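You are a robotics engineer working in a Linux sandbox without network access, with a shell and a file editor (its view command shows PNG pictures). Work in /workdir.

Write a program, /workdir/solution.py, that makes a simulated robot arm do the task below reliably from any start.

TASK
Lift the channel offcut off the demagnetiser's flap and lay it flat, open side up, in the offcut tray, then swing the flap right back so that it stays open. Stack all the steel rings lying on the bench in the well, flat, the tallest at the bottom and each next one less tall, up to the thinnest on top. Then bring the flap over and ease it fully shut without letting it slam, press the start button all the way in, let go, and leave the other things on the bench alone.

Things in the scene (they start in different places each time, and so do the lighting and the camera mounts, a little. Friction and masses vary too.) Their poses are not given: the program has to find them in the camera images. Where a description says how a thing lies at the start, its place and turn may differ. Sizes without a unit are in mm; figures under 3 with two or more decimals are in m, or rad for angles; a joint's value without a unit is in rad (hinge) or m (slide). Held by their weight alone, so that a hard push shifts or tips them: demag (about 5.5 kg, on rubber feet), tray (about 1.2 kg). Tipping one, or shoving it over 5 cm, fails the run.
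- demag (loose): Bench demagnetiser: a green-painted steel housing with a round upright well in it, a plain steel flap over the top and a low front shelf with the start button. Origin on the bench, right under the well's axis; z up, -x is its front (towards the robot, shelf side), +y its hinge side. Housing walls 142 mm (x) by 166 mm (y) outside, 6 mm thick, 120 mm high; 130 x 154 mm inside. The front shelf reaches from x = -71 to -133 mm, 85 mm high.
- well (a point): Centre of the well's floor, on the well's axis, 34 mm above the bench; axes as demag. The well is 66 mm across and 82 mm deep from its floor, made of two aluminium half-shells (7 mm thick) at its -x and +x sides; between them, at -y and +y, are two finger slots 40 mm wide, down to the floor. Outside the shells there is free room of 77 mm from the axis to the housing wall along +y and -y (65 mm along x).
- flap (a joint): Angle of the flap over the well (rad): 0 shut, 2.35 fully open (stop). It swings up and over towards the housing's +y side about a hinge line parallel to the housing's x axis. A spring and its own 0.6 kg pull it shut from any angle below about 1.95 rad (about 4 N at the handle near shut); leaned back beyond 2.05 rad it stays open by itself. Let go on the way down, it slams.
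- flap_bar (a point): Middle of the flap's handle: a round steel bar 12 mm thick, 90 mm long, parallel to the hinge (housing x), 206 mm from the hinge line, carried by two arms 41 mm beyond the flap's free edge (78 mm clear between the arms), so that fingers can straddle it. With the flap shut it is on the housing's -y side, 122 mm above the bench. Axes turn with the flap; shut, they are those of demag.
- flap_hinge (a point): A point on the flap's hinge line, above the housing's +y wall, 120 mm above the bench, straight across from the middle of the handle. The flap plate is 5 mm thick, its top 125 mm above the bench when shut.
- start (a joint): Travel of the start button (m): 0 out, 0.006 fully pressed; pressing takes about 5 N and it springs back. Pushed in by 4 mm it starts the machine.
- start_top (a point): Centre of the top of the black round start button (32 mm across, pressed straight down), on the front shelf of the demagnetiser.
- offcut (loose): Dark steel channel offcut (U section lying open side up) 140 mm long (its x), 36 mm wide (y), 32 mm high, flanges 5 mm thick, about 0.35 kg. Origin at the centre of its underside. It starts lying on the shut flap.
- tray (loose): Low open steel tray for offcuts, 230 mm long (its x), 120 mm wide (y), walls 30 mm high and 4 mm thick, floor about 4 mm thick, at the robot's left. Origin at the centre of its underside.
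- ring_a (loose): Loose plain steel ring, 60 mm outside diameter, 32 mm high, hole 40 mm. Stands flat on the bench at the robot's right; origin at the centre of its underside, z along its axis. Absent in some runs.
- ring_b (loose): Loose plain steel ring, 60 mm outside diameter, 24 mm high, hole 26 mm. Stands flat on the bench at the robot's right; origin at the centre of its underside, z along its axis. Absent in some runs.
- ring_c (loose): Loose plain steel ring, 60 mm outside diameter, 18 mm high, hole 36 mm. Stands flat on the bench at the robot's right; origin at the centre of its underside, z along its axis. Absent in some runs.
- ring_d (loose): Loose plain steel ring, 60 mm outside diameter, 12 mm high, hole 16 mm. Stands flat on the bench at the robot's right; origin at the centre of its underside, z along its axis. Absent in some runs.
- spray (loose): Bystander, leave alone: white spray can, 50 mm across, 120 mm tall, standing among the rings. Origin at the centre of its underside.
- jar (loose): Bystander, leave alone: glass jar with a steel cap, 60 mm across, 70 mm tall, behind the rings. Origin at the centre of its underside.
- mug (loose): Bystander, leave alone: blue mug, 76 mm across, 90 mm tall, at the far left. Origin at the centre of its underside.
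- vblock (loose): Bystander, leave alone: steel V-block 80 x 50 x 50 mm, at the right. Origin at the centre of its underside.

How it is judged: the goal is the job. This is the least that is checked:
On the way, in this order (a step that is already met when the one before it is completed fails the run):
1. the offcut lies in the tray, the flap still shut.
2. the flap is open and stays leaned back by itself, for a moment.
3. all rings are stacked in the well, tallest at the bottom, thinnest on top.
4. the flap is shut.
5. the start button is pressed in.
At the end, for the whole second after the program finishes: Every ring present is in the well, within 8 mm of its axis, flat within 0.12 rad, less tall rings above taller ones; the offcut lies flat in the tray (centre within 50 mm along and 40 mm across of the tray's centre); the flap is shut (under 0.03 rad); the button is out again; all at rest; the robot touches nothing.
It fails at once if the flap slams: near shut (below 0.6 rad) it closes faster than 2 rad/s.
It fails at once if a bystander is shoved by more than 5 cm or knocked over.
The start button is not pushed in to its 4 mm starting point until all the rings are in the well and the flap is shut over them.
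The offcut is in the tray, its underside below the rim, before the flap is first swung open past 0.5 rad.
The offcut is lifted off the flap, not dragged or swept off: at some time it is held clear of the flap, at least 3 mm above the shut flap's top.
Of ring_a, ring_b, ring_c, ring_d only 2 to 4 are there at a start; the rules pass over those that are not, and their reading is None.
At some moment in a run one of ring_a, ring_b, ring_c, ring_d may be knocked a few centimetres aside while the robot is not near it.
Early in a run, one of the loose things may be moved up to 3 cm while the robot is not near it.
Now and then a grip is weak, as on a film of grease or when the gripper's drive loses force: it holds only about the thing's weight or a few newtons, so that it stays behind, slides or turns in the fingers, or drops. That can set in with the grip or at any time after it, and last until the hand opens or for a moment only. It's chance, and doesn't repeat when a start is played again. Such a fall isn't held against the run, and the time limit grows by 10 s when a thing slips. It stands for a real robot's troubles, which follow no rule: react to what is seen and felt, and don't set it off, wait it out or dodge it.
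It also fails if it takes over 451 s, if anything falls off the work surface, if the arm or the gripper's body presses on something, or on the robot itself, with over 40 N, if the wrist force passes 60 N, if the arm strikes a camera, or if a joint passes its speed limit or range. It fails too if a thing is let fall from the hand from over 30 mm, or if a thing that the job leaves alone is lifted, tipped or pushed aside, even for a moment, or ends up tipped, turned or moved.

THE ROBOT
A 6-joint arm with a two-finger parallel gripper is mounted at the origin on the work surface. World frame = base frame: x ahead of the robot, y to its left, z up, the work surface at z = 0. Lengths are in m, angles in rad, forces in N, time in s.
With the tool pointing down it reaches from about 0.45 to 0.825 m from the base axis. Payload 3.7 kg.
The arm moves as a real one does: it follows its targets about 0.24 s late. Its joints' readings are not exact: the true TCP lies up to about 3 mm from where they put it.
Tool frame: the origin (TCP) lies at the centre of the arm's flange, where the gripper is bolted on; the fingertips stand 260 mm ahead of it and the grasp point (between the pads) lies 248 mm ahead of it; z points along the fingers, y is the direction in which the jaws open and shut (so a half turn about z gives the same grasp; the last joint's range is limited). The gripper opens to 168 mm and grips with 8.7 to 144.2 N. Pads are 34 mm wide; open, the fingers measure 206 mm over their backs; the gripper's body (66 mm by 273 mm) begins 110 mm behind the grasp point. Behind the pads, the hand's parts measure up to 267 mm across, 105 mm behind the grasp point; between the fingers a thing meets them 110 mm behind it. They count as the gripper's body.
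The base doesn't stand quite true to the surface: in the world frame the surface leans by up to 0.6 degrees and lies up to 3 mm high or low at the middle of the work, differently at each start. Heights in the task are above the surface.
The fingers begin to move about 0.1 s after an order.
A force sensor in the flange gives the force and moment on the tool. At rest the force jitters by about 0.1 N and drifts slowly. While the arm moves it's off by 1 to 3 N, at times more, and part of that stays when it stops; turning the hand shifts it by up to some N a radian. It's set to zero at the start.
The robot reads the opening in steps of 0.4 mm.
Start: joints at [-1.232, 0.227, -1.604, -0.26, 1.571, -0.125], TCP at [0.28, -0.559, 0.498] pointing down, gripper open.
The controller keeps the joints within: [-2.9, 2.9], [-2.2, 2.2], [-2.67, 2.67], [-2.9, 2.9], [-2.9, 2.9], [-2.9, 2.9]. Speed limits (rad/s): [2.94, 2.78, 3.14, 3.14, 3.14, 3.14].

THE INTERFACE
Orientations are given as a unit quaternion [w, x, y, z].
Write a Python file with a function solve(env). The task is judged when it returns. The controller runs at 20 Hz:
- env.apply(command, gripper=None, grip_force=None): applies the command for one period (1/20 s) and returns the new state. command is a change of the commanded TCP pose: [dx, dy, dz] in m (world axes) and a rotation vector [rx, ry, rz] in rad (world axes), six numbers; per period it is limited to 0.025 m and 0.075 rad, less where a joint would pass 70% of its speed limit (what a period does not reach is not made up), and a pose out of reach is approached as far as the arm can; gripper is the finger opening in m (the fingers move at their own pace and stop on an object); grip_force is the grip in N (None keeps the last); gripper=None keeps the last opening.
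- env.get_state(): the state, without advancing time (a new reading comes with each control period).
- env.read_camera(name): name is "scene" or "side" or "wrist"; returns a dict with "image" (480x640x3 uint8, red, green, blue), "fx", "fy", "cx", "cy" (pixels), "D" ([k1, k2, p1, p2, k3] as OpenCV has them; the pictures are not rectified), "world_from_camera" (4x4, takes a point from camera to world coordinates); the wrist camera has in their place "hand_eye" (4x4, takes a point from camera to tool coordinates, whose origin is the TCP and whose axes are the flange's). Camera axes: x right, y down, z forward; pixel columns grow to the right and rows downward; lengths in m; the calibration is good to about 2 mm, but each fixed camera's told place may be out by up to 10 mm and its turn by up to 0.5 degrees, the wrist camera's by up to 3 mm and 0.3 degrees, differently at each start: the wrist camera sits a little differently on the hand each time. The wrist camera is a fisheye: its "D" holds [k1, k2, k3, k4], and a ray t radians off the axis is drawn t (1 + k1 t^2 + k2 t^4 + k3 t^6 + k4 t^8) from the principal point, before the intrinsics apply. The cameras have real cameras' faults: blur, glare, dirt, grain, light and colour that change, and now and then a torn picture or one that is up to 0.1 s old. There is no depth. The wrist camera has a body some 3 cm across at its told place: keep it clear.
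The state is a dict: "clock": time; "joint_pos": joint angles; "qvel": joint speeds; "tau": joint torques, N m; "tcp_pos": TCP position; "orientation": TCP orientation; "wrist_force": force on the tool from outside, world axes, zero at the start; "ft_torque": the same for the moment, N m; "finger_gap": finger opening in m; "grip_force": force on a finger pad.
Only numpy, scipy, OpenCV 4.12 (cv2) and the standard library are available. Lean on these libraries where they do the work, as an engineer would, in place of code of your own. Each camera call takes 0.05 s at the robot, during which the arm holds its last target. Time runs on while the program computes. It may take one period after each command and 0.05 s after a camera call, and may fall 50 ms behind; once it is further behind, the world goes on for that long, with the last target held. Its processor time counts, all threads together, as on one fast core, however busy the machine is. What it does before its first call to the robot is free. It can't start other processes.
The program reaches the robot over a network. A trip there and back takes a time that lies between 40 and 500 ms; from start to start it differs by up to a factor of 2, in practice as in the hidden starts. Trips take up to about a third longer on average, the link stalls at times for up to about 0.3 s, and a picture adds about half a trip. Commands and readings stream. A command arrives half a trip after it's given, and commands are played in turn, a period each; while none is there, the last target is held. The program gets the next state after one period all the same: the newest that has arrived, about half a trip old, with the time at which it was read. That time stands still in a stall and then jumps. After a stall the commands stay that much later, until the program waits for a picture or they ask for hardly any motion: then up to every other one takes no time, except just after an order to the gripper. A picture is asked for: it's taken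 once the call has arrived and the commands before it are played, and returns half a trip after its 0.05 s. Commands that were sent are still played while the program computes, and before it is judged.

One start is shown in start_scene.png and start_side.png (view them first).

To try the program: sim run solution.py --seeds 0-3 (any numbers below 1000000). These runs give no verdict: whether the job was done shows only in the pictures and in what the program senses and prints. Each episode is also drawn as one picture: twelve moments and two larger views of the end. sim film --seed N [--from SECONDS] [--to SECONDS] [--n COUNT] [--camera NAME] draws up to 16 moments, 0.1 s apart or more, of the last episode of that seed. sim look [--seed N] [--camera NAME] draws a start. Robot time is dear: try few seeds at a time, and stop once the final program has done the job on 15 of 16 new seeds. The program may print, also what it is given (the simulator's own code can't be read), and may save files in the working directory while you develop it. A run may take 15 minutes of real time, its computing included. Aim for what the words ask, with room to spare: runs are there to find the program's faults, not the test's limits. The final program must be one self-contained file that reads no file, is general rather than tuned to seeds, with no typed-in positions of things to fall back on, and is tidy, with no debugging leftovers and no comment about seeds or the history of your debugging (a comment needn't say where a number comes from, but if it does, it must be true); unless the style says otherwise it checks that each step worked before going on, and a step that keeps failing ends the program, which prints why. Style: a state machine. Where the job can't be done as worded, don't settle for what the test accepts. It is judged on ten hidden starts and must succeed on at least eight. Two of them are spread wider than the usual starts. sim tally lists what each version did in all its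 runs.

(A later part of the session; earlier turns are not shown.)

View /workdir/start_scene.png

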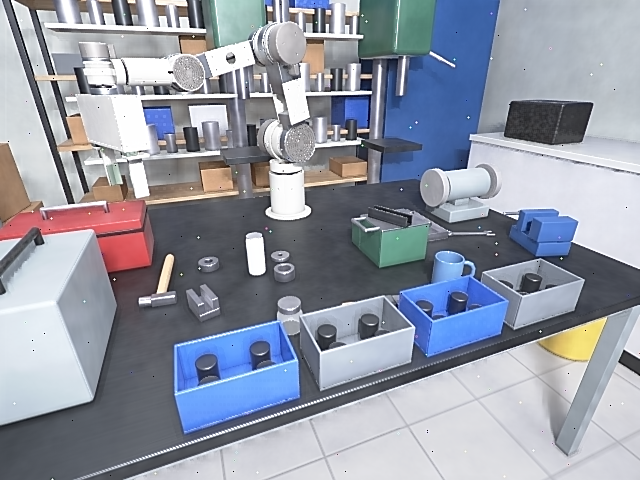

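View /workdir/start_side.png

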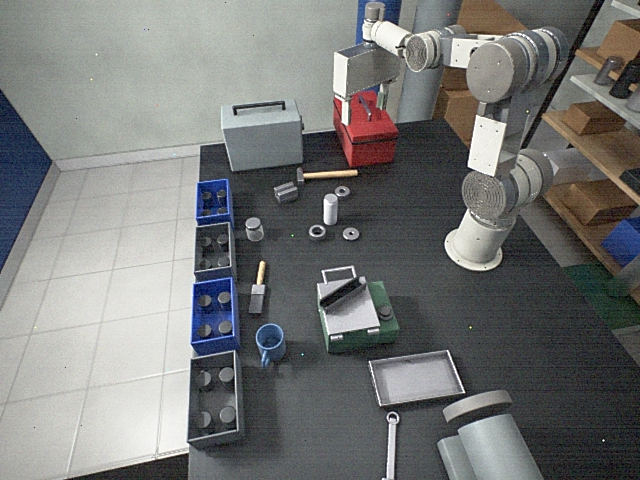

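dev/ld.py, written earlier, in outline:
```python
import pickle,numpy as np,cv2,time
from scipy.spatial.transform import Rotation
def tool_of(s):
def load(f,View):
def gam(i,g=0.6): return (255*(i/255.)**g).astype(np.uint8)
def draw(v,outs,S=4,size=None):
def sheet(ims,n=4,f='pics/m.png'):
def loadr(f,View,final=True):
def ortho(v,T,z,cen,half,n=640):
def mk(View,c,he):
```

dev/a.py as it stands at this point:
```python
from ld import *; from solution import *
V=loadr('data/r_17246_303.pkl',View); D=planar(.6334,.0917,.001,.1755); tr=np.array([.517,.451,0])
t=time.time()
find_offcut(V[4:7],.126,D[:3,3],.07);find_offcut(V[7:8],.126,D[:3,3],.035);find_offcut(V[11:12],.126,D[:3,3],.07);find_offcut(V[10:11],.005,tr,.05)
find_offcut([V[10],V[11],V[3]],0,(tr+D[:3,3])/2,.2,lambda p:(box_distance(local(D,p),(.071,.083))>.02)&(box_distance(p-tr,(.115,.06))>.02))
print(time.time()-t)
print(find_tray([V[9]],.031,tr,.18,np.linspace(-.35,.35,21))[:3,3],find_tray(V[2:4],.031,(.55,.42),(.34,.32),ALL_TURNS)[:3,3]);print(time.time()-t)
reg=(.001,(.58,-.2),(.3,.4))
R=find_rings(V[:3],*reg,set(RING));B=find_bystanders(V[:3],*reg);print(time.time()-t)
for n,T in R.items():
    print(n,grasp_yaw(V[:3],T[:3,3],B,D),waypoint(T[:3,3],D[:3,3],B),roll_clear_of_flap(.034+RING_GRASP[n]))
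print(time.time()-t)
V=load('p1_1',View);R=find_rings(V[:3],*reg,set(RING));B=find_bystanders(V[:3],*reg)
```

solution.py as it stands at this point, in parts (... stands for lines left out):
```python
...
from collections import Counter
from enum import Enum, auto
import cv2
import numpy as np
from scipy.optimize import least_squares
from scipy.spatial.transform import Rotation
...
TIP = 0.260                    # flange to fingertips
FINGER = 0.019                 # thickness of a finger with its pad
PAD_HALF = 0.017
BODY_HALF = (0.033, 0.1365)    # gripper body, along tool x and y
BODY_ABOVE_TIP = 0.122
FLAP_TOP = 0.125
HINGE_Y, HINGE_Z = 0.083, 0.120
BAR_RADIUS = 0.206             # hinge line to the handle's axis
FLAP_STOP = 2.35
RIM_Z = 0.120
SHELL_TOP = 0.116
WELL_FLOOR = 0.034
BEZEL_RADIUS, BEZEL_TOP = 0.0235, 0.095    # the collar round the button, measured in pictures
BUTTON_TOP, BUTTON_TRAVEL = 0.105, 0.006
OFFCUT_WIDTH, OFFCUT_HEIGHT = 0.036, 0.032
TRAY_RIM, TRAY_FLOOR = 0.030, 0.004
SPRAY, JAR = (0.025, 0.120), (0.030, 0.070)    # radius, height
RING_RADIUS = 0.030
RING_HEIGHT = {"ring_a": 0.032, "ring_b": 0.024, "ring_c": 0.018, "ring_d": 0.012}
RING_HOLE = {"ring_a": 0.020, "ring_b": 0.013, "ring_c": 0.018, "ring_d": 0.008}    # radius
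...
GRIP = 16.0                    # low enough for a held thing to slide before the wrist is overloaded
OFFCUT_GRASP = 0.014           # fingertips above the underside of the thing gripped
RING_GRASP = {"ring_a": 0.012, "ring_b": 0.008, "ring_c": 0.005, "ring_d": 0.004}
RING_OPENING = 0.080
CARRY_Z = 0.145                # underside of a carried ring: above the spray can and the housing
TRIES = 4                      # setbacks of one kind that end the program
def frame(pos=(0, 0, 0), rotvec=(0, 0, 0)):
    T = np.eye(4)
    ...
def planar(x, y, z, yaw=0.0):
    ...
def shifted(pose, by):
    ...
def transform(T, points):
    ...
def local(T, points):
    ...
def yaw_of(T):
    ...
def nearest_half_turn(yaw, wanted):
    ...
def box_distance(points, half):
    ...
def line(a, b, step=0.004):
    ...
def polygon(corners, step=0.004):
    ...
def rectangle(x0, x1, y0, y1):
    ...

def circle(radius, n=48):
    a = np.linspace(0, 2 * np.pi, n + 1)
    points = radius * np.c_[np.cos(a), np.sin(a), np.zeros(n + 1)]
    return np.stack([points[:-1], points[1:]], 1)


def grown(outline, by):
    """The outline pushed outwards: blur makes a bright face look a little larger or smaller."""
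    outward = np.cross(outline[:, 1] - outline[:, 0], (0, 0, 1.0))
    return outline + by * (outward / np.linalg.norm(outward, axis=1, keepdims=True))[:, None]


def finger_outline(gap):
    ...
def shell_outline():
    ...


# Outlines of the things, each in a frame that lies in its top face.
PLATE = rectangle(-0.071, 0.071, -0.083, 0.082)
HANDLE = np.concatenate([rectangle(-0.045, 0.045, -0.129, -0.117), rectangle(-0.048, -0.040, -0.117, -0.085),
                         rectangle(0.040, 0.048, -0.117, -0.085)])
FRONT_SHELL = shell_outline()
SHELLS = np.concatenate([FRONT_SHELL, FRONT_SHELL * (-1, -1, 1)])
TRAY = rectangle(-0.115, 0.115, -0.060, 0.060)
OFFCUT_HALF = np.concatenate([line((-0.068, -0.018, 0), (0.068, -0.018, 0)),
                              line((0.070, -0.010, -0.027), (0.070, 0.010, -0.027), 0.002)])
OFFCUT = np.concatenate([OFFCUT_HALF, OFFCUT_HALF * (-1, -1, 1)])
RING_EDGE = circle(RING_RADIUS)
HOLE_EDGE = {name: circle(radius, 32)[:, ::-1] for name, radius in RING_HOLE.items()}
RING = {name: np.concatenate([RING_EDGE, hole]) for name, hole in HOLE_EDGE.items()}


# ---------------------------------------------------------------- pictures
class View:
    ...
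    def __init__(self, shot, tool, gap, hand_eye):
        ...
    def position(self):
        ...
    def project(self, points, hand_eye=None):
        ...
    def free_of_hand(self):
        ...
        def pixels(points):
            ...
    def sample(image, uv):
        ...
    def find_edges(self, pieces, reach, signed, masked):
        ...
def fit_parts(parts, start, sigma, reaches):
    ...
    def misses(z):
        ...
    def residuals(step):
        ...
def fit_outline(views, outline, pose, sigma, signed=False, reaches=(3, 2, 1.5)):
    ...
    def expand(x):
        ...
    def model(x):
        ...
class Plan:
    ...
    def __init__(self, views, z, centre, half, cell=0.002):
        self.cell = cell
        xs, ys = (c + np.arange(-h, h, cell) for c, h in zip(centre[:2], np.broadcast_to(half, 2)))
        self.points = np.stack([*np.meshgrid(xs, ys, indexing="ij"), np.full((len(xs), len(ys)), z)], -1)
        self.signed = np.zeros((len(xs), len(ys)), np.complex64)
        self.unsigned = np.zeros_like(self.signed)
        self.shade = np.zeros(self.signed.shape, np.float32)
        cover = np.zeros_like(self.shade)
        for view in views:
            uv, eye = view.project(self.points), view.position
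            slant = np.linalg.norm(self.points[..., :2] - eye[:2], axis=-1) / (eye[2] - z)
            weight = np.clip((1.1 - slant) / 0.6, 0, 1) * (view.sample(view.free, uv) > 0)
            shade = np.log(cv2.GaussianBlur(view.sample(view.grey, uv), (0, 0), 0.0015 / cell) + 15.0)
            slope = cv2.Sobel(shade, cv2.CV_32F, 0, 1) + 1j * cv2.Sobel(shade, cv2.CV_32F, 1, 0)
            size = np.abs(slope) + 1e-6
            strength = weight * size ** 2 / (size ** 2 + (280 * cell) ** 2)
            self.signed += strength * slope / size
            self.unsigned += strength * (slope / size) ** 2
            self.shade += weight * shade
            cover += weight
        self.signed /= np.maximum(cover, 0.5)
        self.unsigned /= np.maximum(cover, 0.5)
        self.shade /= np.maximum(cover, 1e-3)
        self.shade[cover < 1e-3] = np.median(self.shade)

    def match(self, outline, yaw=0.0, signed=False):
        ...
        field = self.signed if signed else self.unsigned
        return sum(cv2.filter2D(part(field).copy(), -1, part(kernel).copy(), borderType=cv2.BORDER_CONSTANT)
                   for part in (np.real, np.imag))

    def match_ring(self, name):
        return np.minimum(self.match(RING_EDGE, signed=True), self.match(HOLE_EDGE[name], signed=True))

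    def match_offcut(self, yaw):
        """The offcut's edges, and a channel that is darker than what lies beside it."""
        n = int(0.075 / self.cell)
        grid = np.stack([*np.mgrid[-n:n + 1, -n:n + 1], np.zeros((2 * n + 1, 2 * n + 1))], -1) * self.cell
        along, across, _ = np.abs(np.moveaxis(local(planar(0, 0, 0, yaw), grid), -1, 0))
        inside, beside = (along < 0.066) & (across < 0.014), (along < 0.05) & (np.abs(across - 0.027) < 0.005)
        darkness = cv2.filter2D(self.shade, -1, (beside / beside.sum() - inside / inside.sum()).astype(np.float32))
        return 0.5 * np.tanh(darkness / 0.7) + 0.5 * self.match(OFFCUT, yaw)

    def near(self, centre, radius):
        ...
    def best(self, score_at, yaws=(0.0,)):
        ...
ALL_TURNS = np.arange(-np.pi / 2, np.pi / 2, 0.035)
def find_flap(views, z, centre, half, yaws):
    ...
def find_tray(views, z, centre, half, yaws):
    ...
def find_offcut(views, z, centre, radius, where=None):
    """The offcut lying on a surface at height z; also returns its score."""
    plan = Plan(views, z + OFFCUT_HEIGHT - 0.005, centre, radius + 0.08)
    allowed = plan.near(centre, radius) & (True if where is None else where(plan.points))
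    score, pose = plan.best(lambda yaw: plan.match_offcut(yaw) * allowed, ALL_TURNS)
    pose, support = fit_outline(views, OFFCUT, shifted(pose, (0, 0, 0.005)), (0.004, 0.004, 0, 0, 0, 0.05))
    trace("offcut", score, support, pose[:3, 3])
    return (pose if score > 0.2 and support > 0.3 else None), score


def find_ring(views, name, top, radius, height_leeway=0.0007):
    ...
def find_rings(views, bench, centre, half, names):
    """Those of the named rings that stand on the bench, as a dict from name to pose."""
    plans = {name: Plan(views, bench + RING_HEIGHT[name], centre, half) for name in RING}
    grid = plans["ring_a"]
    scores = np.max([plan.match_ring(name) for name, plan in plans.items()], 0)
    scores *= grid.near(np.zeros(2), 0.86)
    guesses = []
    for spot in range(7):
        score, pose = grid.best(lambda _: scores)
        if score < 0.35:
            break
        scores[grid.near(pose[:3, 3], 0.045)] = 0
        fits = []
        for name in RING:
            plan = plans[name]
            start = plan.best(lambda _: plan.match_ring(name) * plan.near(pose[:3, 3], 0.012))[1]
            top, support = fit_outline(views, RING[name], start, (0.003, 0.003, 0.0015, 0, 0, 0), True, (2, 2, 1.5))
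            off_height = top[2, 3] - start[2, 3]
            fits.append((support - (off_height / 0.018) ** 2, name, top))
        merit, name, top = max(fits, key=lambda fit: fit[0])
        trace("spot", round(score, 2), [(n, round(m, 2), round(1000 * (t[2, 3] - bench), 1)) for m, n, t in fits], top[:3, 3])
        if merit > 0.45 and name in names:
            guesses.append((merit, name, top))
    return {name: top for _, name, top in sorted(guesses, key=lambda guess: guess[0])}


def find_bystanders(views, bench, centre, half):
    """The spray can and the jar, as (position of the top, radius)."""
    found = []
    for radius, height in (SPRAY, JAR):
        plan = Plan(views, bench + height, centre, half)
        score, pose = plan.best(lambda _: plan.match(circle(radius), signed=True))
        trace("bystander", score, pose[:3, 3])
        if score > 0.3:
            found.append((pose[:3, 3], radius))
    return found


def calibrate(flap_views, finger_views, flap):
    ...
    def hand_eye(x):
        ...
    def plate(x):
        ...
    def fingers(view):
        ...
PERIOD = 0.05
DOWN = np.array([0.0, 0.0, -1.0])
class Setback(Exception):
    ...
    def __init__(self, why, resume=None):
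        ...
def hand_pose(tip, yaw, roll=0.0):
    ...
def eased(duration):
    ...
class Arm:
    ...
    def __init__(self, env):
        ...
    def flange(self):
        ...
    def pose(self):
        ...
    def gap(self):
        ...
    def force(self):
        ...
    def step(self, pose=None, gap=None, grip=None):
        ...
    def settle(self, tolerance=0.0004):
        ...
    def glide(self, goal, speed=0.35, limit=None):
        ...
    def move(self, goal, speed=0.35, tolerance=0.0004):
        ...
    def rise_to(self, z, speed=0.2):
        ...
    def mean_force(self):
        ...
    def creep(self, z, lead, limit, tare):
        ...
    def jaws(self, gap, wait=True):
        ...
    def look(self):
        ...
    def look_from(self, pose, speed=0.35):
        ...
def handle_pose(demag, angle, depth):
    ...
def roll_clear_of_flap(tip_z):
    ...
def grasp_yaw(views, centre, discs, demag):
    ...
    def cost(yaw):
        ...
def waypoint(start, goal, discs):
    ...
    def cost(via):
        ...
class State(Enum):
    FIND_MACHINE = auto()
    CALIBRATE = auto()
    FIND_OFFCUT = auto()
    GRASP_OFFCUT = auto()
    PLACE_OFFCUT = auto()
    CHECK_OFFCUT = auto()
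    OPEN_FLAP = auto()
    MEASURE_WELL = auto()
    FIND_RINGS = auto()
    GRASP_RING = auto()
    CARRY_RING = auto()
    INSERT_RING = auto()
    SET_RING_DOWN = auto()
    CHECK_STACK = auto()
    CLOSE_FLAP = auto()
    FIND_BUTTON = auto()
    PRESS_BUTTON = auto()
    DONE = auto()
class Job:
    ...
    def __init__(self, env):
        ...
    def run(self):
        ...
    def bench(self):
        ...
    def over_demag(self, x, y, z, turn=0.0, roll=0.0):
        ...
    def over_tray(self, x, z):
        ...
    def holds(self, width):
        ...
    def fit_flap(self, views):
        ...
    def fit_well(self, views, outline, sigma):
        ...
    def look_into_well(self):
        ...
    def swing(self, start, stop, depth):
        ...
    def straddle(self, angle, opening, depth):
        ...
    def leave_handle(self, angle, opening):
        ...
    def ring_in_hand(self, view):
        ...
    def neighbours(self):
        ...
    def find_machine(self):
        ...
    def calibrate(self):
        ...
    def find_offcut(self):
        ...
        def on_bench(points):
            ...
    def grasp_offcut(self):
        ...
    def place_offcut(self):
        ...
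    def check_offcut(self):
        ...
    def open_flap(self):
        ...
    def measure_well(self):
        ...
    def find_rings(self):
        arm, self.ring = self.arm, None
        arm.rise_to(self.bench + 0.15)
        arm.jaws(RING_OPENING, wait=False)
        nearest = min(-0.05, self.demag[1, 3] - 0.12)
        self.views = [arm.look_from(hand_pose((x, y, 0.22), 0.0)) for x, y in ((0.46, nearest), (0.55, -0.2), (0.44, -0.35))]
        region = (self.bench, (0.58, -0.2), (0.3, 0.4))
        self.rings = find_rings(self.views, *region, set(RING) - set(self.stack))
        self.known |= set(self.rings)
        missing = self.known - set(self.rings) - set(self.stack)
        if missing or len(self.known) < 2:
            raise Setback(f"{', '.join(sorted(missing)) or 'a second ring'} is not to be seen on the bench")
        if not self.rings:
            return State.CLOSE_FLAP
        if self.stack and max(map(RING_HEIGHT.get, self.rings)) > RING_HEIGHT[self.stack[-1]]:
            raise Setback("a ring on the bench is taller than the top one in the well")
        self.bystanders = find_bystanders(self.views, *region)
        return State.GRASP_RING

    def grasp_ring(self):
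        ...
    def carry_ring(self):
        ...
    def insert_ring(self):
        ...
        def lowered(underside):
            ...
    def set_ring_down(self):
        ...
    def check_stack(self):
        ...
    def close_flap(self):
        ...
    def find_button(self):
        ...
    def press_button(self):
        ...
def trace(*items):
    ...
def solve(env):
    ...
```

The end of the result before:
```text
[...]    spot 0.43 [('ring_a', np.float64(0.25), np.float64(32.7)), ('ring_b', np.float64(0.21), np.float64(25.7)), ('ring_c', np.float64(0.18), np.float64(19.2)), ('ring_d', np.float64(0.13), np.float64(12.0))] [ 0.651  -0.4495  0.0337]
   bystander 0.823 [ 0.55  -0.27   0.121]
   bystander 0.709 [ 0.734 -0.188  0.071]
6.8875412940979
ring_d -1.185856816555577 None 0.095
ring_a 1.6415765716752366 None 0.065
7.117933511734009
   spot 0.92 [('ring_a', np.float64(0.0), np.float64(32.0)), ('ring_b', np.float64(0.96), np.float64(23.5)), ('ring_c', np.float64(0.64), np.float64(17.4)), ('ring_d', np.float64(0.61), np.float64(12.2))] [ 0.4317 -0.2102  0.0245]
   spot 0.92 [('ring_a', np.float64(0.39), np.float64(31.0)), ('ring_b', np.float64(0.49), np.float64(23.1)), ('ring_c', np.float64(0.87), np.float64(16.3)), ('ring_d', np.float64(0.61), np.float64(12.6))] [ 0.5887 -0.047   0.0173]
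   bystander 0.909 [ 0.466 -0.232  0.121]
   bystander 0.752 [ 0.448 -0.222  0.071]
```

```bash
cd /workdir; python3 - <<'E'
s=open('solution.py').read()
a=s.index("    def match_offcut"); b=s.index("    def near(")
s=s[:a]+'''    def dark_channel(self, yaw):
        """For each cell, how much darker a strip of the offcut's size is than what lies beside it."""
        n = int(0.075 / self.cell)
        grid = np.stack([*np.mgrid[-n:n + 1, -n:n + 1], np.zeros((2 * n + 1, 2 * n + 1))], -1) * self.cell
        along, across, _ = np.abs(np.moveaxis(local(planar(0, 0, 0, yaw), grid), -1, 0))
        inside, beside = (along < 0.070) & (across < 0.014), (along < 0.05) & (np.abs(across - 0.027) < 0.005)
        return cv2.filter2D(self.shade, -1, (beside / beside.sum() - inside / inside.sum()).astype(np.float32))

'''+s[b:]
a=s.index("OFFCUT_HALF ="); b=s.index("RING_EDGE =")
s=s[:a]+'''OFFCUT_SIDES = with_opposite(line((-0.068, -0.018, 0), (0.068, -0.018, 0)))
OFFCUT_ENDS = with_opposite(line((0.070, -0.010, -0.027), (0.070, 0.010, -0.027), 0.002))    # of its floor
OFFCUT = np.concatenate([OFFCUT_SIDES, OFFCUT_ENDS])
'''+s[b:]
s=s.replace("SHELLS = np.concatenate([FRONT_SHELL, FRONT_SHELL * (-1, -1, 1)])","SHELLS = with_opposite(FRONT_SHELL)")
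s=s.replace('''def grown(''','''def with_opposite(outline):
    return np.concatenate([outline, outline * (-1, -1, 1)])


def grown(''')
a=s.index("    plan = Plan(views, z + OFFCUT_HEIGHT - 0.005"); b=s.index('    trace("offcut", score')
s=s[:a]+'''    top, floor = (Plan(views, z + height, centre, radius + 0.08) for height in (OFFCUT_HEIGHT, 0.005))
    allowed = top.near(centre, radius) & (True if where is None else where(top.points))

    def score_at(yaw):
        return allowed * (0.35 * top.match(OFFCUT_SIDES, yaw) + 0.2 * floor.match(OFFCUT_ENDS, yaw)
                          + 0.4 * np.minimum(floor.dark_channel(yaw), 1.5))

    score, pose = top.best(score_at, ALL_TURNS)
    pose, support = fit_outline(views, OFFCUT, pose, (0.004, 0.004, 0, 0, 0, 0.05))
'''+s[b:]
s=s.replace("score > 0.2 and support > 0.3","score > 0.25 and support > 0.35")
s=s.replace("        self.shade[cover < 1e-3] = np.median(self.shade)\n","        self.shade[cover < 1e-3] = np.median(self.shade)\n        self.cover = cover\n")
s=s.replace('''def find_bystanders(views, bench, centre, half):
    """The spray can and the jar, as (position of the top, radius)."""''','''def find_bystanders(views, bench, centre, half, rings):
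    """The spray can and the jar, as (position of the top, radius)."""''')
s=s.replace('''        score, pose = plan.best(lambda _: plan.match(circle(radius), signed=True))
''','''        # It takes two views to tell a top at this height from a ring lower down.
        scores = plan.match(circle(radius), signed=True) * np.minimum(plan.cover / 1.5, 1)
        for ring in rings.values():
            scores[plan.near(ring[:3, 3], 0.045)] = 0
        score, pose = plan.best(lambda _: scores)
''')
s=s.replace("find_bystanders(self.views, *region)","find_bystanders(self.views, *region, self.rings)")
s=s.replace("[(n, round(m, 2), round(1000 * (t[2, 3] - bench), 1)) for m, n, t in fits]","['%s %.2f %.1f' % (n[-1], m, 1000 * (t[2, 3] - bench)) for m, n, t in fits]")
open('solution.py','w').write(s)
E
sed -i 's/find_bystanders(V\[:3\],\*reg)/find_bystanders(V[:3],*reg,R)/' dev/a.py; python3 dev/a.py
cat > dev/go.sh <<'E'
#!/bin/bash
cd /workdir; cat solution.py $2 dev/rec.py > dev/run.py; time sim run dev/run.py --seeds $1
E
chmod +x dev/go.sh; dev/go.sh 2
```

```text
   offcut 0.955 0.765 [0.6277 0.0856 0.158 ]
   offcut 0.754 0.809 [0.626 0.087 0.158]
   offcut 0.206 0.158 [0.579  0.1369 0.158 ]
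   offcut 0.882 0.839 [0.5177 0.4559 0.037 ]
   offcut 0.295 0.426 [0.4695 0.3702 0.032 ]
6.99197793006897
[0.5141 0.4495 0.031 ] [0.5157 0.4491 0.031 ]
7.833006858825684
   spot 0.93 ['a 0.89 30.8', 'b 0.40 25.4', 'c 0.47 21.4', 'd 0.25 12.1'] [ 0.4243 -0.1148  0.0318]
   spot 0.78 ['a 0.00 32.0', 'b 0.23 23.6', 'c 0.32 15.8', 'd 0.77 10.2'] [ 0.6411 -0.0894  0.0112]
   spot 0.43 ['a 0.25 32.7', 'b 0.21 25.7', 'c 0.18 19.2', 'd 0.13 12.0'] [ 0.651  -0.4495  0.0337]
   bystander 0.823 [ 0.55  -0.27   0.121]
   bystander 0.709 [ 0.734 -0.188  0.071]
9.416998147964478
ring_d -1.185856816555577 None 0.095
ring_a 1.6415765716752366 None 0.065
9.650347709655762
   spot 0.92 ['a 0.00 32.0', 'b 0.96 23.5', 'c 0.64 17.4', 'd 0.61 12.2'] [ 0.4317 -0.2102  0.0245]
   spot 0.92 ['a 0.39 31.0', 'b 0.49 23.1', 'c 0.87 16.3', 'd 0.61 12.6'] [ 0.5887 -0.047   0.0173]
   bystander 0.648 [ 0.53  -0.258  0.121]
   bystander 0.742 [ 0.728 -0.13   0.071]
seed 2: ran (227.46 s, 3.3 s of it while the program computed)
  peaks (forces smoothed over 0.04 s; joint_speed as a share of its limit): {'wrist_N': 15.89, 'joint_speed': 0.46}
  printed:
       0.0 FIND_MACHINE
       9.4 CALIBRATE
       calibration [ 0.6069 -1.2634  0.7686  2.1201  0.9414 -7.5589  0.3563  1.0368 -0.6556 -1.5476  3.7373 -2.4655 -3.0877] 0.892
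       offcut 0.854 0.822 [0.5116 0.1548 0.1578]
       19.7 GRASP_OFFCUT
       offcut 0.724 0.813 [0.511  0.155  0.1578]
       27.4 PLACE_OFFCUT
       tray [1.8299 2.4832 0.7686]
       offcut down True 0.002
       36.9 CHECK_OFFCUT
       offcut 0.816 0.943 [0.5376 0.3333 0.0368]
       40.2 OPEN_FLAP
       flap 0.969 [ 0.1658 -0.2266  0.168 ] 0.002
       59.8 MEASURE_WELL
       well 0.948 [ -0.8838   0.2761 115.9904] 0.001
       62.3 FIND_RINGS
       spot 0.93 ['a 0.24 31.6', 'b 0.87 21.3', 'c 0.55 18.4', 'd 0.45 13.2'] [ 0.4313 -0.2077  0.0222]
       spot 0.91 ['a 0.30 29.8', 'b 0.49 22.8', 'c 0.93 16.7', 'd 0.55 13.8'] [ 0.5638 -0.0115  0.0177]
       spot 0.58 ['a 0.76 31.6', 'b 0.54 24.4', 'c 0.67 18.6', 'd 0.56 12.6'] [ 0.3308 -0.3704  0.0326]
       bystander 0.657 [ 0.53   -0.252   0.1209]
       bystander 0.877 [ 0.732  -0.128   0.0709]
       70.2 GRASP_RING
       ring ring_a 0.963 0.925 [-0.0017 -0.0013 -0.0004]
       77.9 CARRY_RING
       in hand 0.878 [-0.3349  0.2111  0.0424] 0.01 0.059
       81.6 INSERT_RING
       in hand 0.792 [0.0063 0.4181 1.6488] 0.017 0.059
       well 0.917 [ -0.1804   0.4477 116.    ] 0.0
       seat True True 2.987 0.065
       97.3 CHECK_STACK
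       ring ring_a 0.595 0.796 [-0.0008  0.0005 -0.0025]
       99.5 GRASP_RING
       ring ring_b 0.967 0.975 [-0.0008 -0.0008 -0.0001]
       107.3 CARRY_RING
    CARRY_RING: the ring slipped out of the fingers
       110.4 CHECK_STACK
       ring ring_b 0.191 0.316 [-0.001  -0.001  -0.0023]
    CHECK_STACK: the ring is not on the stack
       113.7 FIND_RINGS
       spot 0.93 ['a 0.23 32.1', 'b 0.89 21.3', 'c 0.55 18.3', 'd 0.49 13.4'] [ 0.4285 -0.2123  0.0222]
       spot 0.91 ['a 0.31 29.8', 'b 0.49 22.8', 'c 0.93 16.8', 'd 0.55 13.8'] [ 0.5639 -0.0116  0.0177]
       bystander 0.659 [ 0.53   -0.252   0.1209]
       bystander 0.879 [ 0.732  -0.128   0.0709]
       121.5 GRASP_RING
       ring ring_b 0.971 0.988 [-0.0009 -0.0007 -0.0001]
       129.3 CARRY_RING
       in hand 0.838 [-0.156   0.6217  0.4374] 0.008 0.059
       132.3 INSERT_RING
       in hand 0.59 [ 0.1644 -0.0946  0.3017] 0.008 0.059
       well 0.958 [  0.0581  -0.0532 116.    ] 0.0
       seat True True -0.01 0.0
       148.3 CHECK_STACK
       ring ring_b 0.702 0.922 [ 0.      0.0004 -0.0042]
       150.4 GRASP_RING
       ring ring_c 0.956 1.0 [-0.0022  0.0005 -0.0001]
       160.0 CARRY_RING
       in hand 0.959 [-0.3327  0.212  -0.2744] 0.009 0.06
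       163.1 INSERT_RING
       in hand 0.562 [0.2885 0.3105 0.2972] 0.002 0.06
       well 0.938 [ -0.035   -0.0379 116.    ] 0.0
       seat True True -0.024 0.0
       177.0 CHECK_STACK
       ring ring_c 0.686 0.925 [-0.     -0.0003 -0.0028]
       179.1 FIND_RINGS
       187.0 CLOSE_FLAP
       205.2 FIND_BUTTON
       flap 0.924 [ 0.6394 -0.964   0.2082] 0.007
       button 0.324 0.496 [-104.5541   30.6746   95.    ]
       208.3 PRESS_BUTTON
       press True 0.101
    Done: ring_a, ring_b, ring_c stacked, flap shut, start button pressed
    saved data/r_18308_498.pkl cpu 18.3 wall apply 415 cam 53 (35)
seed 2 drawn, picture: /workdir/pics/film_6_2.png
1 run

real	8m11.026s
user	0m0.053s
sys	0m0.009s
```

```bash
cd /workdir; cat > dev/lg.py <<'E'
from ld import *
sh,log=pickle.load(open(sys.argv[1],'rb'))
for r in sys.argv[2:]:
    a,b,n=r.split(':'); L=[s for s in log if float(a)<=s['clock']<=float(b)]
    for s in L[::int(n)]:
        T=tool_of(s); print('%.2f'%s['clock'],((T[:3,3]+.26*T[:3,2])*1000).round(1),(s['wrist_force']-L[0]['wrist_force']).round(1),(s['ft_torque']-L[0]['ft_torque']).round(2),'%.1f %.1f'%(s['finger_gap']*1000,s['grip_force']))
    print()
E
cat > dev/sh.py <<'E'
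from ld import *
sh,log=pickle.load(open(sys.argv[1],'rb'))
a,b=(float(x) for x in sys.argv[2:4]) if len(sys.argv)>2 else (0,999)
sheet([cv2.putText(gam(s['image'][70:310,175:495,::-1].copy()),'%d %.0f'%(i,s['state']['clock']),(5,20),0,.6,(0,255,255),2) for i,s in enumerate(sh) if a<=s['state']['clock']<=b],6)
E
python3 dev/lg.py data/r_18308_498.pkl 90:96:3 106:109:3 211:227:5; python3 dev/sh.py data/r_18308_498.pkl
```

View /workdir/pics/m.png

```text
90.03 [505.7 142.2 127.4] [0. 0. 0.] [0. 0. 0.] 58.7 16.0
90.17 [505.8 142.2 126.9] [ 0.3  0.1 -0.1] [ 0.02  0.   -0.02] 58.7 16.0
90.31 [505.8 142.2 126.4] [-0.   0.4 -0.4] [ 0.01  0.02 -0.  ] 58.7 16.0
90.48 [505.7 142.2 125.4] [ 0.6  0.4 -0.2] [ 0.01  0.01 -0.  ] 58.7 16.0
90.57 [505.7 142.2 125.1] [ 0.4  0.4 -0. ] [-0.01  0.02  0.  ] 58.7 16.0
90.74 [505.8 142.2 125. ] [ 0.6  0.2 -0.1] [0.02 0.   0.01] 58.7 16.0
90.92 [505.8 142.2 125. ] [0.6 0.3 0.1] [0.01 0.01 0.01] 58.7 16.0
91.07 [505.8 142.2 124.5] [0.5 0.3 0.1] [0.01 0.02 0.01] 58.7 16.0
91.22 [505.8 142.2 122.9] [ 0.1 -0.   0.1] [0.01 0.01 0.  ] 58.7 16.0
91.32 [505.8 142.2 121.5] [ 0.6  0.2 -0.3] [ 0.01  0.02 -0.  ] 58.7 16.0
91.53 [505.8 142.2 117.3] [0.3 0.3 0. ] [ 0.01 -0.   -0.01] 58.7 16.0
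91.62 [505.8 142.2 114.9] [ 0.4  0.4 -0.5] [0.02 0.03 0.  ] 58.7 16.0
91.81 [505.8 142.2 109.3] [ 0.7  0.3 -0.4] [ 0.02  0.02 -0.01] 58.7 16.0
91.95 [505.8 142.2 104.5] [-0.2  0.1 -0.4] [ 0.03  0.   -0.01] 58.7 16.0
92.12 [505.8 142.2  98.2] [ 0.3 -0.7 -0.5] [ 0.01  0.01 -0.01] 58.7 16.0
92.27 [505.7 142.2  93.1] [ 0.9  0.  -0.7] [0.03 0.03 0.  ] 58.7 16.0
92.42 [505.9 142.2  88.1] [ 1.  -0.1 -0.3] [0.02 0.02 0.  ] 58.7 16.0
92.57 [505.8 142.2  82.4] [ 0.7  0.2 -0.4] [-0.    0.02  0.  ] 58.7 16.0
92.70 [505.7 142.2  77.4] [ 1.1  0.3 -0.5] [ 0.    0.02 -0.  ] 58.7 16.0
92.84 [505.8 142.2  72.5] [0.7 0.4 0. ] [0.04 0.02 0.  ] 58.7 16.0
93.00 [505.7 142.2  67.2] [ 1.1  0.4 -0.6] [0.01 0.02 0.  ] 58.7 16.0
93.17 [505.7 142.2  62.4] [ 0.4  0.3 -0.4] [ 0.03  0.01 -0.02] 58.7 16.0
93.31 [505.7 142.2  59. ] [ 0.7 -0.3 -0.5] [0.02 0.02 0.  ] 58.7 16.0
93.48 [505.7 142.2  55.8] [-0.2  0.3 -0.5] [0.03 0.   0.01] 58.7 16.0
93.61 [505.7 142.2  54.2] [ 0.3 -0.2 -0.5] [0.02 0.02 0.01] 58.7 16.0
93.78 [505.7 142.2  53.3] [ 0.4 -0.2 -0.7] [ 0.02  0.01 -0.01] 58.7 16.0
93.88 [505.8 142.2  53.2] [ 0.2 -0.3 -0.5] [ 0.03  0.03 -0.  ] 58.7 16.0
94.05 [505.9 142.2  53.1] [ 0.1 -0.2 -0.7] [ 0.01 -0.   -0.  ] 58.7 16.0
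94.22 [505.7 142.2  53. ] [ 0.2 -0.2 -0.5] [0.02 0.01 0.  ] 58.7 16.0
94.38 [505.8 142.2  52.9] [ 0.2 -0.3 -0.3] [ 0.01  0.02 -0.  ] 58.7 16.0
94.49 [505.8 142.2  52.8] [ 0.2 -0.1 -0.2] [ 0.01  0.01 -0.01] 58.7 16.0
94.53 [505.7 142.2  52.7] [ 0.3 -0.  -0.1] [ 0.02  0.01 -0.01] 58.7 16.0
94.82 [505.7 142.2  52.2] [ 0.1 -0.1 -0.3] [0.02 0.02 0.  ] 58.7 16.0
94.97 [505.8 142.2  52. ] [ 0.1 -0.1  1. ] [-0.01  0.08 -0.02] 58.7 16.0
95.13 [505.9 142.2  52. ] [-0.1 -0.1  2.6] [-0.01  0.19 -0.02] 58.7 16.0
95.28 [506.  142.3  51.9] [-0.8  0.1  4.5] [-0.02  0.27 -0.01] 58.7 16.0
95.42 [506.2 142.3  51.9] [-1.5  0.6  8. ] [-0.06  0.58 -0.01] 58.7 16.0
95.58 [506.3 142.3  51.8] [-2.   0.3 10.4] [-0.14  0.69 -0.03] 58.7 16.0
95.72 [506.4 142.3  51.8] [-2.2 -0.2 11.1] [-0.16  0.75 -0.04] 58.7 16.0
95.87 [506.3 142.3  51.7] [-0.   0.2  2.5] [ 0.07  0.03 -0.01] 59.8 0.0

106.01 [ 430.7 -208.5    6.8] [0. 0. 0.] [0. 0. 0.] 80.0 0.0
106.15 [ 430.8 -208.6    6.7] [-0.2  0.1 -0.3] [ 0.01 -0.01 -0.  ] 80.0 0.0
106.27 [ 430.8 -208.6    6.5] [-0.4  0.2 -0.1] [ 0.01 -0.02 -0.  ] 80.0 0.0
106.46 [ 430.6 -208.5    6.2] [-0.4  0.2 -0.1] [ 0.01 -0.03 -0.01] 80.0 0.0
106.59 [ 430.6 -208.5    6.2] [-0.6  0.2 -0.1] [ 0.   -0.03 -0.  ] 80.0 0.0
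106.75 [ 430.6 -208.5    6.2] [-0.6  0.4 -0.1] [ 0.02 -0.   -0.03] 80.0 0.0
106.88 [ 430.5 -208.4    6.1] [-0.7  0.3 -0.1] [ 0.01 -0.01 -0.02] 67.8 0.0
107.06 [ 430.6 -208.4    6.1] [-0.6  0.5  0.1] [0.05 0.01 0.  ] 60.2 16.0
107.20 [ 430.6 -208.4    6.1] [-0.4  0.4 -0.1] [ 0.03 -0.01 -0.01] 60.2 16.0
107.33 [ 430.6 -208.4    6.1] [-0.7  0.4 -0.1] [ 0.06 -0.02 -0.03] 60.2 16.0
107.49 [ 430.6 -208.4    6.1] [-0.5  0.4 -0.1] [ 0.05  0.01 -0.02] 60.2 16.0
107.66 [ 430.6 -208.5    6.2] [-0.5  0.3 -0.3] [ 0.05 -0.01 -0.02] 60.2 16.0
107.81 [ 430.5 -208.4    6.1] [-0.4  0.3 -0.6] [ 0.02 -0.04 -0.01] 60.2 16.0
107.96 [ 429.6 -207.7    7.4] [-0.1  0.4 -2.8] [ 0.09 -0.09 -0.13] 58.3 15.6
108.09 [ 429.  -207.4   13.9] [-0.8 -0.5 -4.2] [-0.02  0.05 -0.01] 58.3 16.0
108.22 [ 430.  -207.8   25. ] [-1.2  0.7 -1.7] [ 0.09 -0.06  0.  ] 43.4 0.0
108.38 [ 430.6 -208.1   43.6] [-0.7 -0.  -0.9] [ 0.02 -0.02  0.01] 3.0 0.0
108.49 [ 430.8 -208.3   57.6] [-0.6  0.5 -1.7] [ 0.03 -0.03  0.  ] 0.4 0.0
108.71 [ 431.2 -208.6   87.8] [-0.4  0.5 -1. ] [ 0.03 -0.    0.01] 0.4 0.0
108.83 [ 431.3 -208.7  105. ] [ 0.  -0.6 -0.6] [ 0.03 -0.02 -0.  ] 0.4 0.0
108.97 [ 431.4 -208.7  122.8] [-0.4  0.  -0.3] [ 0.04 -0.01 -0.01] 0.4 0.0

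211.05 [408.3 188.9 112. ] [0. 0. 0.] [0. 0. 0.] 0.4 0.0
211.29 [408.3 188.9 111.5] [-0.1 -0.1 -0.2] [ 0.   -0.02  0.  ] 0.4 0.0
211.52 [408.2 188.9 111.3] [ 0.  -0.2 -0.3] [-0.   -0.    0.02] 0.4 0.0
211.79 [408.2 188.9 111.2] [-0.1  0.1 -0.2] [-0.02  0.01  0.01] 0.4 0.0
212.05 [408.1 188.9 111.1] [ 0.  -0.1 -0.1] [ 0.02  0.   -0.  ] 0.4 0.0
212.28 [408.1 188.9 111. ] [-0.1 -0.  -0.1] [ 0.   -0.    0.02] 0.4 0.0
212.54 [408.1 188.9 110.7] [-0.4  0.  -0.1] [-0.    0.   -0.01] 0.4 0.0
212.73 [408.1 188.9 110.6] [-0.2  0.1 -0.2] [-0.01  0.01  0.  ] 0.4 0.0
213.05 [408.2 188.9 110.4] [-0.5 -0.1  0.3] [-0.01  0.01 -0.  ] 0.4 0.0
213.30 [408.2 188.9 110.2] [-0.5 -0.3  0.3] [-0.    0.01 -0.  ] 0.4 0.0
213.53 [408.1 188.9 110. ] [-0.4 -0.  -0.1] [ 0.   -0.01  0.01] 0.4 0.0
213.78 [408.1 188.9 109.8] [-0.3  0.  -0.1] [-0.01  0.01 -0.01] 0.4 0.0
214.03 [408.1 188.9 109.6] [-0.5  0.1 -0.2] [ 0.   -0.01  0.  ] 0.4 0.0
214.29 [408.1 188.9 109.4] [-0.5  0.2 -0.1] [-0.  0. -0.] 0.4 0.0
214.48 [408.2 188.9 109.3] [-0.5 -0.   0. ] [-0.01  0.02  0.  ] 0.4 0.0
214.74 [408.1 188.9 109. ] [-0.7  0.3  0.1] [ 0.   -0.01  0.01] 0.4 0.0
215.03 [408.1 188.9 108.8] [-0.6 -0.1  0. ] [-0.01  0.    0.  ] 0.4 0.0
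215.26 [408.2 188.9 108.7] [-0.9 -0.3  0.4] [ 0.    0.03 -0.02] 0.4 0.1
215.53 [408.2 189.  108.5] [-1.6 -0.2  1.6] [-0.07  0.22  0.02] 0.4 0.7
215.78 [408.2 188.9 108.3] [-1.1 -0.4  1.7] [-0.04  0.2   0.02] 0.4 0.7
216.04 [408.1 188.9 108.1] [-1.2 -0.4  2. ] [-0.03  0.17 -0.  ] 0.4 0.8
216.29 [408.1 188.9 108. ] [-1.1 -0.2  2.1] [-0.01  0.17 -0.  ] 0.4 0.9
216.54 [408.2 189.  107.8] [-1.  -0.4  1.8] [-0.    0.14  0.01] 0.4 0.9
216.78 [408.2 189.  107.6] [-1.  -0.2  1.9] [0.02 0.13 0.02] 0.4 1.0
217.02 [408.1 188.9 107.4] [-0.8 -0.2  2.2] [0.05 0.12 0.01] 0.4 1.0
217.30 [408.1 188.9 107.2] [-1.  -0.1  2.2] [0.03 0.1  0.02] 0.4 1.1
217.53 [408.2 189.  107.1] [-1.  -0.   2.2] [0.06 0.12 0.01] 0.4 1.1
217.78 [408.2 189.  106.9] [-1.1 -0.   2.8] [0.07 0.12 0.02] 0.4 1.2
218.05 [408.1 188.9 106.6] [-1.1  0.2  2.7] [0.15 0.14 0.02] 0.4 1.2
218.15 [408.2 188.9 106.6] [-1.   0.5  2.6] [0.2  0.15 0.01] 0.4 1.3
218.54 [408.1 188.9 106.3] [-1.1  0.2  2.9] [0.22 0.15 0.01] 0.4 1.3
218.79 [408.1 188.9 106.2] [-1.1  0.6  2.7] [0.22 0.15 0.02] 0.4 1.4
219.03 [408.2 188.9 106. ] [-1.1  0.5  2.9] [0.22 0.17 0.01] 0.4 1.4
219.29 [408.1 189.  105.8] [-0.7  0.5  3.1] [0.25 0.17 0.01] 0.4 1.5
219.54 [408.2 188.9 105.6] [-0.9  0.5  3. ] [0.26 0.16 0.02] 0.4 1.5
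219.79 [408.1 188.9 105.4] [-0.8  0.5  3.1] [0.28 0.17 0.  ] 0.4 1.6
220.03 [408.2 188.9 105.3] [-0.9  0.7  3.5] [0.28 0.18 0.01] 0.4 1.6
220.28 [408.1 188.9 105.1] [-0.7  0.5  3.5] [0.3  0.17 0.02] 0.4 1.7
220.54 [408.1 188.9 104.8] [-0.8  0.7  3.7] [ 0.31  0.16 -0.  ] 0.4 1.7
220.78 [408.1 189.  104.7] [-0.9  0.7  3.9] [0.32 0.17 0.02] 0.4 1.8
221.03 [408.1 188.9 104.5] [-0.9  0.9  3.9] [0.34 0.17 0.01] 0.4 1.9
221.28 [408.2 188.9 104.3] [-0.7  1.1  3.9] [0.39 0.2  0.01] 0.4 1.9
221.54 [408.2 189.  104.1] [-1.1  1.4  4.2] [0.47 0.19 0.01] 0.4 2.0
221.79 [408.2 188.9 103.9] [-1.2  1.5  4.4] [0.53 0.2  0.01] 0.4 2.0
222.02 [408.2 188.9 103.7] [-1.4  1.9  4.2] [0.54 0.21 0.02] 0.4 2.1
222.29 [408.2 189.  103.5] [-1.4  1.9  4.4] [0.61 0.2  0.01] 0.4 2.1
222.52 [408.1 188.9 103.4] [-1.2  1.9  4.9] [0.62 0.22 0.03] 0.4 2.2
222.78 [408.2 188.9 103.2] [-1.2  2.1  4.4] [0.66 0.22 0.02] 0.4 2.2
223.03 [408.2 188.9 103. ] [-1.   2.   4.8] [0.69 0.21 0.02] 0.4 2.3
223.29 [408.2 188.9 102.8] [-1.2  2.5  5.2] [0.75 0.22 0.03] 0.4 2.4
223.52 [408.2 188.9 102.7] [-1.2  2.4  4.9] [0.77 0.22 0.03] 0.4 2.4
223.78 [408.2 189.  102.5] [-3.3  2.2  8.1] [0.78 0.81 0.04] 0.4 3.9
224.03 [408.3 189.  102.4] [-5.5  2.1 11. ] [0.73 1.44 0.06] 0.4 5.3
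224.29 [408.3 189.  102.4] [-7.5  1.9 13.3] [0.73 1.97 0.08] 0.4 6.6
224.54 [408.4 189.  102.3] [-8.1  2.  14.1] [0.71 2.1  0.06] 0.4 6.9
224.77 [407.5 188.5 103.9] [2.6 2.9 3.5] [ 0.76 -0.87 -0.02] 0.4 2.0
225.04 [407.4 188.2 117.1] [-1.  -0.8 -1.7] [ 0.02 -0.01  0.03] 0.4 0.0
225.28 [408.4 188.6 134.6] [-0.3  0.1 -0.9] [-0.01  0.01  0.01] 0.4 0.0
225.53 [408.4 188.8 149.5] [-0.4 -0.6 -0.6] [ 0.01 -0.    0.01] 0.4 0.0
225.78 [408.4 188.9 159. ] [-0.2 -0.6 -0.8] [ 0.01 -0.02  0.02] 0.4 0.0
```

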